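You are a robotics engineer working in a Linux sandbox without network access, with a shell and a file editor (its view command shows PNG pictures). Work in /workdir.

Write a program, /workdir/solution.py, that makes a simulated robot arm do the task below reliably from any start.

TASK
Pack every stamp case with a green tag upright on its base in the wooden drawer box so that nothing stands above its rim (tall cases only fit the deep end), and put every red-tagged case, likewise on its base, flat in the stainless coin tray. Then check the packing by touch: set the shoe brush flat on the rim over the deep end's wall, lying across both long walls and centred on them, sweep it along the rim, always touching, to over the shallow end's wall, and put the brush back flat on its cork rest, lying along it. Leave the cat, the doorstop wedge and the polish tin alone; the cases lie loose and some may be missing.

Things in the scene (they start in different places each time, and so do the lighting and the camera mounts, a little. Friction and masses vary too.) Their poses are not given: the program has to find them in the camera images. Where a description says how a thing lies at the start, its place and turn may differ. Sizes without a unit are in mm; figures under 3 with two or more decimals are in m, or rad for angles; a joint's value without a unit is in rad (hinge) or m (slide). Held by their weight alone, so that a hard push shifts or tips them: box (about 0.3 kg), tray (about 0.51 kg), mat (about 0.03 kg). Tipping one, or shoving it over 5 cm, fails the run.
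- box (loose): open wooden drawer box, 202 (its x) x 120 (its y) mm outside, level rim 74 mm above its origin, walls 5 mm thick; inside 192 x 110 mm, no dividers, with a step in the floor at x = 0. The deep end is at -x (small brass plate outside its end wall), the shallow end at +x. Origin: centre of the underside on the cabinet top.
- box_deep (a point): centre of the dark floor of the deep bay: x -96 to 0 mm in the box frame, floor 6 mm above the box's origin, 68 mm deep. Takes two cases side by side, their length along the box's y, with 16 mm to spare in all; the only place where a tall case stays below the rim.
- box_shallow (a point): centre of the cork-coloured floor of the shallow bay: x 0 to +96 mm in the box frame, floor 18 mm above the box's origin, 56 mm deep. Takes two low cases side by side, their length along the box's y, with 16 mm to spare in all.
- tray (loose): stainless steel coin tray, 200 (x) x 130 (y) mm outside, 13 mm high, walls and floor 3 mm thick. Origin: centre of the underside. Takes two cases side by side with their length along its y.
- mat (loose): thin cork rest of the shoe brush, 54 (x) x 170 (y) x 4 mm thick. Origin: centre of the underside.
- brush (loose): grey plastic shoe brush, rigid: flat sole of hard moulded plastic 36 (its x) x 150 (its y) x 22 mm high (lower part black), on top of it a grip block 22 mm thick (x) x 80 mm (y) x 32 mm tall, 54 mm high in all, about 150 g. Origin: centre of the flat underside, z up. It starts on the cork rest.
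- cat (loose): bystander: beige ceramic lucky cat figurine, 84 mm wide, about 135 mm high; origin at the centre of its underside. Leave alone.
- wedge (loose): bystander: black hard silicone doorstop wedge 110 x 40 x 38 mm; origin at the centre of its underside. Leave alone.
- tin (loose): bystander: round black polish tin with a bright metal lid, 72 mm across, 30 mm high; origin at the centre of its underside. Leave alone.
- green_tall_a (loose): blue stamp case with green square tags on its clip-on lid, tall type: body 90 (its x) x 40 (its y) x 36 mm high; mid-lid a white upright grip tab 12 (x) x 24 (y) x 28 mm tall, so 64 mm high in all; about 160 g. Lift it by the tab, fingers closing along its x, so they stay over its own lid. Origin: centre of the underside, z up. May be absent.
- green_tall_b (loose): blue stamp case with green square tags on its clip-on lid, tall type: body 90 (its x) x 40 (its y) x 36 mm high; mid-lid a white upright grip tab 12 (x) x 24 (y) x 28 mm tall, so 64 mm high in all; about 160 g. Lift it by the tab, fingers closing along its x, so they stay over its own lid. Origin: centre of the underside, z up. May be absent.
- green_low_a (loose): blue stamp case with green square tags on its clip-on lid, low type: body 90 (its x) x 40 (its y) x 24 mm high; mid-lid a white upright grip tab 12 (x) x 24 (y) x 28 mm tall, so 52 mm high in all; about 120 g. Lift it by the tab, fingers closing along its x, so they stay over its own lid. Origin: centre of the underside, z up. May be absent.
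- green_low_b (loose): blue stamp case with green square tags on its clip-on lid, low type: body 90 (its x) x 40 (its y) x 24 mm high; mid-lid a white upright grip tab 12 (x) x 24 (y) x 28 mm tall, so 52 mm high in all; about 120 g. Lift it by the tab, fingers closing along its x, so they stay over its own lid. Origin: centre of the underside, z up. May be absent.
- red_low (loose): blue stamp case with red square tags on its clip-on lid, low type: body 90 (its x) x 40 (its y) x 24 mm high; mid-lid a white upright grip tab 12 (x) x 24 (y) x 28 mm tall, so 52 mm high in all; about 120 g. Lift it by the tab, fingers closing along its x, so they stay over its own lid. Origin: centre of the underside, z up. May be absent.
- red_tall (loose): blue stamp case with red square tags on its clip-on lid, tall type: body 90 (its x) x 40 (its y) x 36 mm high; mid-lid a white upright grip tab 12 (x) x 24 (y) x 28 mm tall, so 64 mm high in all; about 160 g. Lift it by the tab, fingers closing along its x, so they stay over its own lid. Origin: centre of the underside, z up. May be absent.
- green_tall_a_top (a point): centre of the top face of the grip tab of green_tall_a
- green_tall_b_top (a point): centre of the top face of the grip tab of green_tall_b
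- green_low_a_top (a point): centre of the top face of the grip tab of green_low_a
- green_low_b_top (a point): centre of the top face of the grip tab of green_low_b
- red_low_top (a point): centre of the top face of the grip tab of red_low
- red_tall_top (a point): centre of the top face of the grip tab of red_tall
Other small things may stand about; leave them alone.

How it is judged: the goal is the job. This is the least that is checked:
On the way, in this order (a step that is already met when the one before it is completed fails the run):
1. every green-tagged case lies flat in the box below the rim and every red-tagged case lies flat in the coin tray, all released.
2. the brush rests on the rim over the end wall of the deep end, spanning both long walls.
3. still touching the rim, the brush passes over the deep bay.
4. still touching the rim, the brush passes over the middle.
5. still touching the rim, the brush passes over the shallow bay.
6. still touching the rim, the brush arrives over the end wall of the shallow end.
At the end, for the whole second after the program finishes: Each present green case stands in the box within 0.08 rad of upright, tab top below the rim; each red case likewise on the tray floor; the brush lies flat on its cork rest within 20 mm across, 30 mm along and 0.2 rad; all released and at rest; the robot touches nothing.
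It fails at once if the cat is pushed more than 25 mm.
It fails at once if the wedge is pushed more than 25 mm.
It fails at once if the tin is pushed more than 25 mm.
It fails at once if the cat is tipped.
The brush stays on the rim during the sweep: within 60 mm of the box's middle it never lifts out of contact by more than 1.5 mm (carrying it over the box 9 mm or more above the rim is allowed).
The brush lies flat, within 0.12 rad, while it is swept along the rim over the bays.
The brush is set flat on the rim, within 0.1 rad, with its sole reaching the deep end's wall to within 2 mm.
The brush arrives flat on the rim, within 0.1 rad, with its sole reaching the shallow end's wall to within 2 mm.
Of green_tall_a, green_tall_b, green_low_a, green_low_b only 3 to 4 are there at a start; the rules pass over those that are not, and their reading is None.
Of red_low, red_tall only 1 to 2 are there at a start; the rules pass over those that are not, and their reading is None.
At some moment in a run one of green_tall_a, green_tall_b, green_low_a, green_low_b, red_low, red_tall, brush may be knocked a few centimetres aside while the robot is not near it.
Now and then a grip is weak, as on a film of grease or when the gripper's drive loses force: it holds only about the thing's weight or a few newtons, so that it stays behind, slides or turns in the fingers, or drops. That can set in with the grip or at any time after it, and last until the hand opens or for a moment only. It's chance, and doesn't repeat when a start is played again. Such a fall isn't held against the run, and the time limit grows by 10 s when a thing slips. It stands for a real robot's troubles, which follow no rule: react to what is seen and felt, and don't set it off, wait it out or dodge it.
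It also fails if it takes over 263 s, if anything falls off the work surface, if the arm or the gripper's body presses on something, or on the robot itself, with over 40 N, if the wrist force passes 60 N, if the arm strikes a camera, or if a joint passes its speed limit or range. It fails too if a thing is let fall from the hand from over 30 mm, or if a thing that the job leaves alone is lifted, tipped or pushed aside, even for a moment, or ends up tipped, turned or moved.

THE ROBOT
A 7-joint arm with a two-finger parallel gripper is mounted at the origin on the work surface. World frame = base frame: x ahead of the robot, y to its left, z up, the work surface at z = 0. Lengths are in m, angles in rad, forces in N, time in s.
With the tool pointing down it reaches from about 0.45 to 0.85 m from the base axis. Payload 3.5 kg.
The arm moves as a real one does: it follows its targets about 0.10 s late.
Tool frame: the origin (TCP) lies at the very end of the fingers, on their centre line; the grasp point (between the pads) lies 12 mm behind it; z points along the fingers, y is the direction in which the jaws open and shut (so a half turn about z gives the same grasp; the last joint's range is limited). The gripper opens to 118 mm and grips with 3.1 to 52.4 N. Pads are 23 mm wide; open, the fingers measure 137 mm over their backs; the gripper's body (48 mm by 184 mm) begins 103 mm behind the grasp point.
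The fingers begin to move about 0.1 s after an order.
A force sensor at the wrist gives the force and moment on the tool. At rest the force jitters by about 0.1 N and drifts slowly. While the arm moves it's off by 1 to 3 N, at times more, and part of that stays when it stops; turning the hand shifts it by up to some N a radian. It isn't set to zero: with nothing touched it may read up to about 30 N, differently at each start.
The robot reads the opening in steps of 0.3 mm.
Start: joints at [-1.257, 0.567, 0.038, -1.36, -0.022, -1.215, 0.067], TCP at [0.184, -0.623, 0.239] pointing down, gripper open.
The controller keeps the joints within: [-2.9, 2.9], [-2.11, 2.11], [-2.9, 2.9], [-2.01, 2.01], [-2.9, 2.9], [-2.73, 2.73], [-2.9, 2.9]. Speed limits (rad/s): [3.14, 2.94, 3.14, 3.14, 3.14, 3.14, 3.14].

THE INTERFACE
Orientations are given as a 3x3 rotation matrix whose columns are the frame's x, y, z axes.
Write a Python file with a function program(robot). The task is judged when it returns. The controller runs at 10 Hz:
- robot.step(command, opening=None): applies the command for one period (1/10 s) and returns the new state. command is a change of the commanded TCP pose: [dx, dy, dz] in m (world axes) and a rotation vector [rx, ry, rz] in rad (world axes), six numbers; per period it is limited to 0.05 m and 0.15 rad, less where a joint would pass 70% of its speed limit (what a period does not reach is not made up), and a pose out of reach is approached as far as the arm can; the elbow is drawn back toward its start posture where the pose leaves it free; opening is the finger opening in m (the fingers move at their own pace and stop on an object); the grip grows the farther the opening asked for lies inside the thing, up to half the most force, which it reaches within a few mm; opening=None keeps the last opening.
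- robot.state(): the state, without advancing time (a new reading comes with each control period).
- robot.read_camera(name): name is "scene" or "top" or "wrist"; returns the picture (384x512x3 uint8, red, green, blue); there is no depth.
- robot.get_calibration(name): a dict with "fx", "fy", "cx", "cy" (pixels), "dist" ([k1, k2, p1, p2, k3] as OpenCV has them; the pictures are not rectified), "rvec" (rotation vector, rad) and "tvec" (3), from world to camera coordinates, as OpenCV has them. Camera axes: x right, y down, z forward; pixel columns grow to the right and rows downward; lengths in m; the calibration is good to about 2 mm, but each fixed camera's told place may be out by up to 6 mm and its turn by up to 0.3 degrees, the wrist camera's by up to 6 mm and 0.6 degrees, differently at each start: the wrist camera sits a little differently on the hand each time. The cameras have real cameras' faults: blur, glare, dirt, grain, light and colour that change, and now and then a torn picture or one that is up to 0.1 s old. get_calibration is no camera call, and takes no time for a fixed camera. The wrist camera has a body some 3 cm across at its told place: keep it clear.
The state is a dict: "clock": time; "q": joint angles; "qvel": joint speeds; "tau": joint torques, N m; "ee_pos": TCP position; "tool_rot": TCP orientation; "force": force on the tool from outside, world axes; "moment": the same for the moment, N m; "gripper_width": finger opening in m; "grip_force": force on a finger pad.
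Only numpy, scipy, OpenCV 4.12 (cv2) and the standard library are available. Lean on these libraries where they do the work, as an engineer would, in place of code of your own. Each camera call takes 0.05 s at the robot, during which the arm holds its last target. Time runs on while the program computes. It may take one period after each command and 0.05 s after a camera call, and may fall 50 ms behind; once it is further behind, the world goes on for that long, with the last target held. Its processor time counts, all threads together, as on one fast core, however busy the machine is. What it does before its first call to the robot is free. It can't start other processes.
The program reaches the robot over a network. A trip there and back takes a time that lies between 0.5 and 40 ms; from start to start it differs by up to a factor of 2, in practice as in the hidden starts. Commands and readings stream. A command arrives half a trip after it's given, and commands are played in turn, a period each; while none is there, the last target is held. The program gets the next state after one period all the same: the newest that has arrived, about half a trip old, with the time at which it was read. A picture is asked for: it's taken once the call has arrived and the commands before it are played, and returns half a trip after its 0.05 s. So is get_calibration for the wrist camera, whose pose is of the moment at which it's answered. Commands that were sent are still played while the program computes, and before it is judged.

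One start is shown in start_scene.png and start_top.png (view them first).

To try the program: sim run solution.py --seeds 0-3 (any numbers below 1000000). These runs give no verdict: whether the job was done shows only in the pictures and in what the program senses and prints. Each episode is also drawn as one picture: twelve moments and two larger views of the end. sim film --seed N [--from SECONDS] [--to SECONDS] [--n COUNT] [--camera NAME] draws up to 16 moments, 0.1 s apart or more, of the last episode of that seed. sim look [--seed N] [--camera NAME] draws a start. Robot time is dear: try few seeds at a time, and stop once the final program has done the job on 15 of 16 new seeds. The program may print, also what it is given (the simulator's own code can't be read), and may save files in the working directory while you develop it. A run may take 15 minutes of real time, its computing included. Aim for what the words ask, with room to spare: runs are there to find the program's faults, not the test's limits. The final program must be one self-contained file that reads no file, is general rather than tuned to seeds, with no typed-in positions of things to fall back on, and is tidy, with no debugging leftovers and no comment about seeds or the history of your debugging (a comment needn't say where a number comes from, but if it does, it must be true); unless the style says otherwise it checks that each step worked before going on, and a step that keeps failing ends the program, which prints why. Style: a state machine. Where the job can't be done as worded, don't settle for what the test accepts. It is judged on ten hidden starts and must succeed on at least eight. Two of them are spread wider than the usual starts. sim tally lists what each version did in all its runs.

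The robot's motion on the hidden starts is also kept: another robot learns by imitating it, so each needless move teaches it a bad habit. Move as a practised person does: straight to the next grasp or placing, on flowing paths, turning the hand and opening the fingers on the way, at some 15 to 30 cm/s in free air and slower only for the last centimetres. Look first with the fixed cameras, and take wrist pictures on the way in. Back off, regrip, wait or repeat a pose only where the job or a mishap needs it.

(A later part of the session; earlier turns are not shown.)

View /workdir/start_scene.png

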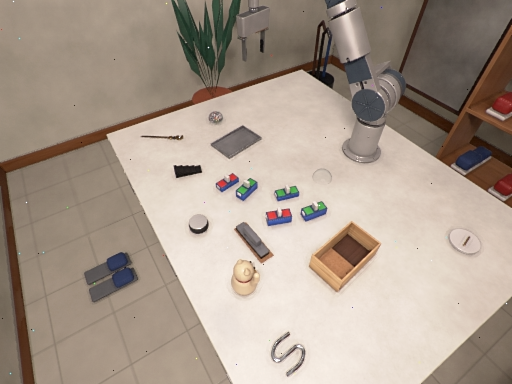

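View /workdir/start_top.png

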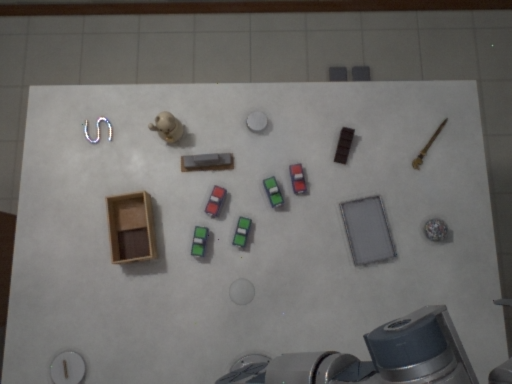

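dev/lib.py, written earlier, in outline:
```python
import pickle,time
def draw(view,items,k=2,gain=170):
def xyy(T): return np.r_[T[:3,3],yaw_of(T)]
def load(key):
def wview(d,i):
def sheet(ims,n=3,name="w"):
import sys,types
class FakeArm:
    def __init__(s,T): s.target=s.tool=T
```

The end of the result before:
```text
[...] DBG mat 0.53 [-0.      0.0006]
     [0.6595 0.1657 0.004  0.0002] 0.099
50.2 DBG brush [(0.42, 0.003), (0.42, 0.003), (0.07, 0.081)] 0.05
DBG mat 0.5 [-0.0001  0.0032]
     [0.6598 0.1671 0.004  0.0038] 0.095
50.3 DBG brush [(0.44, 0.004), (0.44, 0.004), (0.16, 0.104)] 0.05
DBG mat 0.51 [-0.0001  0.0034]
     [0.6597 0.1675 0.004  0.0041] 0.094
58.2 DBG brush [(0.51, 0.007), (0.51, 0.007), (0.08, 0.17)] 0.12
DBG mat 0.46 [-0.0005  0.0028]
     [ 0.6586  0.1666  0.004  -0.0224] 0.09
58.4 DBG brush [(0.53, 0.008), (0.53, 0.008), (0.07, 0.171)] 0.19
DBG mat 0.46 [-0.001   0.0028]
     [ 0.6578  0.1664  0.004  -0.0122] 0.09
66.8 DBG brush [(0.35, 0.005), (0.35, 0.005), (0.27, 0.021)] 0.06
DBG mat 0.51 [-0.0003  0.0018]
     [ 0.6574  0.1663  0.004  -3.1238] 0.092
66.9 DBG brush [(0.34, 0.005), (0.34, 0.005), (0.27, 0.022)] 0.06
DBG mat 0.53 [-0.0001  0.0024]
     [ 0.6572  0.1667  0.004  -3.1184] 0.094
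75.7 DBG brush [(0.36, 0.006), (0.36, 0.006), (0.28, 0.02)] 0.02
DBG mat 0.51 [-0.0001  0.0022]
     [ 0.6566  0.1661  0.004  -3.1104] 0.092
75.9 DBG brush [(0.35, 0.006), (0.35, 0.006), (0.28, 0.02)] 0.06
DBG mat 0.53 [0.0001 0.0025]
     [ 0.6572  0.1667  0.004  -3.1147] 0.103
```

```bash
cd /workdir/dev; cat > t7.py <<'E'
from lib import *
import lib
S=[]
for key,truth in(("4178",lambda t:(.7062,.0822,.004,.04) if t<56 else (.671,.1155,.004,.012) if t<90 else (.631,.254,.074,-.148)),("3688",lambda t:(.659,.1665,.004,0))):
    d=load(key)
    for i,p in enumerate(d["pics"]):
        if p[0]=="wrist" and p[3] in("APPROACH","SEARCH"):
            j=job_at(d,i)
            if j.thing is j.brush and (p[3]=="SEARCH" or i%2) and not 56<p[2]["clock"]<64: S.append((key,p[2]["clock"],wview(d,i),flat(*truth(p[2]["clock"])),j.surroundings(j.brush)))
def greys(T,v,others):
    spots = np.array([(x, y, z) for x, z in ((-18, 11), (18, 11), (-13, 22), (0,22),(13, 22), (0, 54), (-11, 40), (11, 40), (0, 0)) for y in (-70,-64,-55,-44,-30,-15,0,15,30,44,55,64,70) if z < 30 or abs(y) < 35])
    P=apply(T,spots*MM);k=v.sees(P,[(BRUSH,T),*others])
    if k.sum()<3:return 0,0
    g=greyness(v.sample(v.project(P)[k][None]))[0];y=spots[k,1]
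    return g.mean(),min([g[m].mean() for m in(y>60,y<-60) if m.any()]+[1])
for col in((-2.4,0,1.2),(-3,0,2.1),(-3.5,0,2.2)):
    lib.TO_GREY=col;BRUSH=lib.brush_shape();print(col)
    for key,t,v,T,o in S:
        R=[]
        for T0 in [T@flat(0,y) for y in(0,-.02,.02,-.05,.05)]+brush_candidates(Plan(T[:2,3]-.2,T[:2,3]+.2,.005),[v],T[2,3],5):
            f=fit([v],BRUSH,T0,sliding(.008,.1),others=o);f=fit([v],BRUSH,f.pose,(0,0,0,0,.2,0),(.003,.003,0,0,.05,.03),o,pose((0,0,.022)))
            R.append((gap(f.pose,T),f.score,f.seen,*greys(f.pose,v,o)))
        R=np.array(R);ok=R[:,0]<.011;sc=R[:,1]*R[:,3]
        print(key,round(t),"true",R[ok][sc[ok].argmax()].round(2) if ok.any() else None,"false",R[~ok][sc[~ok].argmax()].round(2))
E
OMP_NUM_THREADS=1 python3 t7.py
```

```text
(-2.4, 0, 1.2)
4178 50 true [ 0.    0.4  77.25  0.9   0.48] false [ 0.02  0.38 77.25  0.96  0.98]
4178 50 true [ 0.    0.42 96.25  0.88  0.47] false [ 0.02  0.37 77.25  0.97  0.98]
4178 53 true [ 0.    0.53 77.8   1.    0.98] false [ 0.03  0.28 53.65  0.97  1.  ]
4178 54 true [ 0.    0.42 96.25  0.86  0.4 ] false [ 0.02  0.43 96.25  0.93  0.91]
4178 55 true [ 0.    0.4  96.25  0.89  0.36] false [ 0.02  0.37 96.25  0.97  0.95]
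4178 67 true [ 0.    0.42 77.8   1.    0.99] false [ 0.01  0.36 77.8   0.96  0.75]
4178 70 true [ 0.    0.5  96.25  1.    1.  ] false [ 0.14  0.36 79.75  0.77  0.88]
4178 72 true [ 0.    0.52 77.8   1.    1.  ] false [ 0.01  0.38 77.8   0.95  0.71]
4178 76 true [ 0.    0.42 77.8   1.    0.99] false [ 0.01  0.36 77.8   0.96  0.75]
4178 78 true [ 0.    0.44 77.25  1.    1.  ] false [ 0.14  0.39 69.25  0.83  0.78]
4178 80 true [ 0.    0.51 77.8   1.    1.  ] false [ 0.01  0.37 77.8   0.95  0.7 ]
4178 84 true [ 0.    0.41 77.8   1.    0.99] false [ 0.01  0.36 77.8   0.96  0.75]
4178 96 true [ 0.    0.57 70.1   1.    1.  ] false [ 0.04  0.16 75.75  0.98  0.97]
4178 100 true [ 0.    0.48 77.65  1.    1.  ] false [ 0.01  0.27 76.5   0.88  0.25]
4178 102 true [ 0.    0.52 96.25  1.    1.  ] false [ 0.05  0.34 71.3   0.95  1.  ]
3688 37 true [ 0.    0.44 76.8   0.87  0.76] false [ 0.07  0.2  95.8   0.88  0.64]
3688 37 true [ 0.    0.44 76.8   0.88  0.76] false [ 0.06  0.21 77.8   0.8   0.15]
3688 40 true [ 0.    0.43 77.8   0.86  0.75] false [ 0.01  0.32 95.8   0.98  0.88]
3688 44 true [ 0.    0.42 76.05  0.92  0.9 ] false [ 0.17  0.42 59.25  0.91  1.  ]
3688 48 true [ 0.    0.44 77.8   0.88  0.78] false [ 0.06  0.24 95.8   0.89  0.51]
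3688 50 true [ 0.    0.42 78.25  0.86  0.76] false [ 0.18  0.36 73.25  0.96  1.  ]
3688 53 true [ 0.    0.43 77.8   0.88  0.8 ] false [ 0.06  0.21 96.25  0.8   0.16]
3688 64 true [ 0.    0.42 77.8   0.99  0.94] false [ 0.19  0.31 78.25  0.92  0.93]
3688 67 true [ 0.    0.35 76.25  0.98  0.9 ] false [ 0.02  0.28 95.6   0.98  0.89]
3688 69 true [ 0.    0.43 77.8   0.9   0.82] false [ 0.07  0.2  96.25  0.82  0.28]
3688 73 true [ 0.01  0.42 77.8   0.99  0.95] false [ 0.16  0.35 78.25  0.75  0.06]
3688 76 true [ 0.    0.36 76.25  0.98  0.88] false [ 0.02  0.28 93.25  0.96  0.83]
(-3, 0, 2.1)
4178 50 true [ 0.    0.5  96.25  0.89  0.48] false [ 0.02  0.36 77.25  0.97  0.99]
4178 50 true [ 0.    0.5  96.25  0.89  0.47] false [ 0.02  0.36 77.25  0.98  0.98]
4178 53 true [ 0.    0.61 77.8   1.    1.  ] false [ 0.04  0.15 50.6   1.    1.  ]
4178 54 true [ 0.    0.5  96.25  0.86  0.4 ] false [ 0.02  0.41 96.25  0.94  0.9 ]
4178 55 true [ 0.    0.49 96.25  0.88  0.36] false [ 0.02  0.35 96.25  0.97  0.96]
4178 67 true [ 0.    0.41 77.8   1.    1.  ] false [ 0.01  0.34 77.8   0.96  0.75]
4178 70 true [ 0.    0.48 96.25  1.    1.  ] false [ 0.14  0.34 79.75  0.78  0.88]
4178 72 true [ 0.   0.5 77.8  1.   1. ] false [ 0.01  0.32 77.8   0.96  0.74]
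4178 76 true [ 0.    0.42 77.8   1.    1.  ] false [ 0.01  0.33 77.8   0.96  0.75]
4178 78 true [ 0.    0.42 77.25  1.    1.  ] false [ 0.14  0.36 70.25  0.84  0.8 ]
4178 80 true [ 0.    0.49 77.8   1.    1.  ] false [ 0.01  0.35 77.8   0.95  0.71]
4178 84 true [ 0.    0.41 77.8   1.    1.  ] false [ 0.01  0.33 77.8   0.96  0.75]
4178 96 true [ 0.    0.54 70.1   1.    1.  ] false [ 0.03  0.14 75.75  0.99  0.99]
4178 100 true [ 0.    0.46 77.65  1.    1.  ] false [ 0.01  0.25 76.5   0.89  0.31]
4178 102 true [ 0.    0.48 96.25  1.    1.  ] false [ 0.05  0.29 71.3   0.95  1.  ]
3688 37 true [ 0.    0.46 76.8   0.87  0.76] false [ 0.06  0.2  86.    0.88  0.55]
3688 37 true [ 0.    0.45 76.8   0.89  0.77] false [ 0.06  0.2  77.8   0.81  0.19]
3688 40 true [ 0.    0.45 77.8   0.86  0.75] false [ 0.07  0.21 87.8   0.84  0.79]
3688 44 true [ 0.    0.43 76.05  0.92  0.9 ] false [ 0.16  0.18 67.25  0.93  0.58]
3688 48 true [ 0.    0.47 77.8   0.89  0.8 ] false [ 0.06  0.23 95.8   0.89  0.55]
3688 50 true [ 0.    0.46 78.25  0.85  0.76] false [ 0.01  0.27 77.25  0.79  0.5 ]
3688 53 true [ 0.    0.45 77.8   0.89  0.8 ] false [ 0.17  0.21 61.25  0.76  0.07]
3688 64 true [ 0.    0.44 77.8   0.99  0.93] false [ 0.19  0.28 78.25  0.92  0.93]
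3688 67 true [ 0.    0.37 76.25  0.98  0.9 ] false [ 0.01  0.25 77.25  0.92  0.5 ]
3688 69 true [ 0.    0.44 77.8   0.9   0.84] false [ 0.17  0.19 61.25  0.75  0.06]
3688 73 true [ 0.    0.43 77.8   0.99  0.93] false [ 0.16  0.32 78.25  0.75  0.07]
3688 76 true [ 0.    0.38 76.25  0.98  0.88] false [ 0.01  0.25 77.25  0.92  0.5 ]
(-3.5, 0, 2.2)
4178 50 true [ 0.    0.52 96.25  0.89  0.48] false [ 0.02  0.41 77.25  0.97  0.99]
4178 50 true [ 0.    0.52 96.25  0.88  0.47] false [ 0.02  0.4  77.25  0.98  0.98]
4178 53 true [ 0.    0.62 77.8   1.    0.99] false [ 0.04  0.17 50.6   1.    1.  ]
4178 54 true [ 0.    0.52 96.25  0.86  0.4 ] false [ 0.02  0.47 96.25  0.94  0.91]
4178 55 true [ 0.    0.51 96.25  0.88  0.36] false [ 0.02  0.4  96.25  0.97  0.96]
4178 67 true [ 0.    0.46 77.8   1.    1.  ] false [ 0.01  0.39 77.8   0.96  0.75]
4178 70 true [ 0.    0.54 96.25  1.    1.  ] false [ 0.14  0.38 79.75  0.77  0.87]
4178 72 true [ 0.    0.54 77.8   1.    1.  ] false [ 0.01  0.4  77.8   0.95  0.72]
4178 76 true [ 0.    0.46 77.8   1.    1.  ] false [ 0.01  0.39 77.8   0.96  0.75]
4178 78 true [ 0.    0.46 77.25  1.    1.  ] false [ 0.14  0.41 70.25  0.83  0.79]
4178 80 true [ 0.    0.54 77.8   1.    1.  ] false [ 0.01  0.4  77.8   0.95  0.71]
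4178 84 true [ 0.    0.46 77.8   1.    1.  ] false [ 0.01  0.38 77.8   0.96  0.75]
4178 96 true [ 0.   0.6 70.1  1.   1. ] false [ 0.04  0.17 75.75  0.98  0.96]
4178 100 true [ 0.    0.51 77.65  1.    1.  ] false [ 0.01  0.28 77.5   0.91  0.43]
4178 102 true [ 0.    0.54 96.25  1.    1.  ] false [ 0.05  0.35 71.3   0.95  1.  ]
3688 37 true [ 0.    0.49 76.8   0.88  0.77] false [ 0.06  0.23 77.8   0.9   0.53]
3688 37 true [ 0.    0.48 76.8   0.9   0.8 ] false [ 0.06  0.23 77.8   0.81  0.18]
3688 40 true [ 0.    0.48 77.8   0.86  0.75] false [ 0.07  0.25 87.8   0.83  0.79]
3688 44 true [ 0.    0.46 76.05  0.93  0.91] false [ 0.01  0.33 75.45  0.94  0.76]
3688 48 true [ 0.    0.49 77.8   0.9   0.82] false [ 0.06  0.26 95.8   0.89  0.54]
3688 50 true [ 0.    0.49 78.25  0.88  0.79] false [ 0.18  0.31 72.95  0.95  1.  ]
3688 53 true [ 0.    0.47 77.8   0.89  0.82] false [ 0.06  0.22 96.25  0.8   0.17]
3688 64 true [ 0.    0.48 77.8   0.99  0.94] false [ 0.19  0.32 78.25  0.92  0.93]
3688 67 true [ 0.    0.41 76.25  0.98  0.9 ] false [ 0.02  0.29 96.6   0.98  0.9 ]
3688 69 true [ 0.    0.47 77.8   0.91  0.85] false [ 0.07  0.21 96.25  0.82  0.29]
3688 73 true [ 0.    0.47 77.8   0.99  0.93] false [ 0.16  0.36 78.25  0.75  0.06]
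3688 76 true [ 0.    0.42 76.25  0.98  0.89] false [ 0.02  0.29 93.25  0.96  0.83]
```

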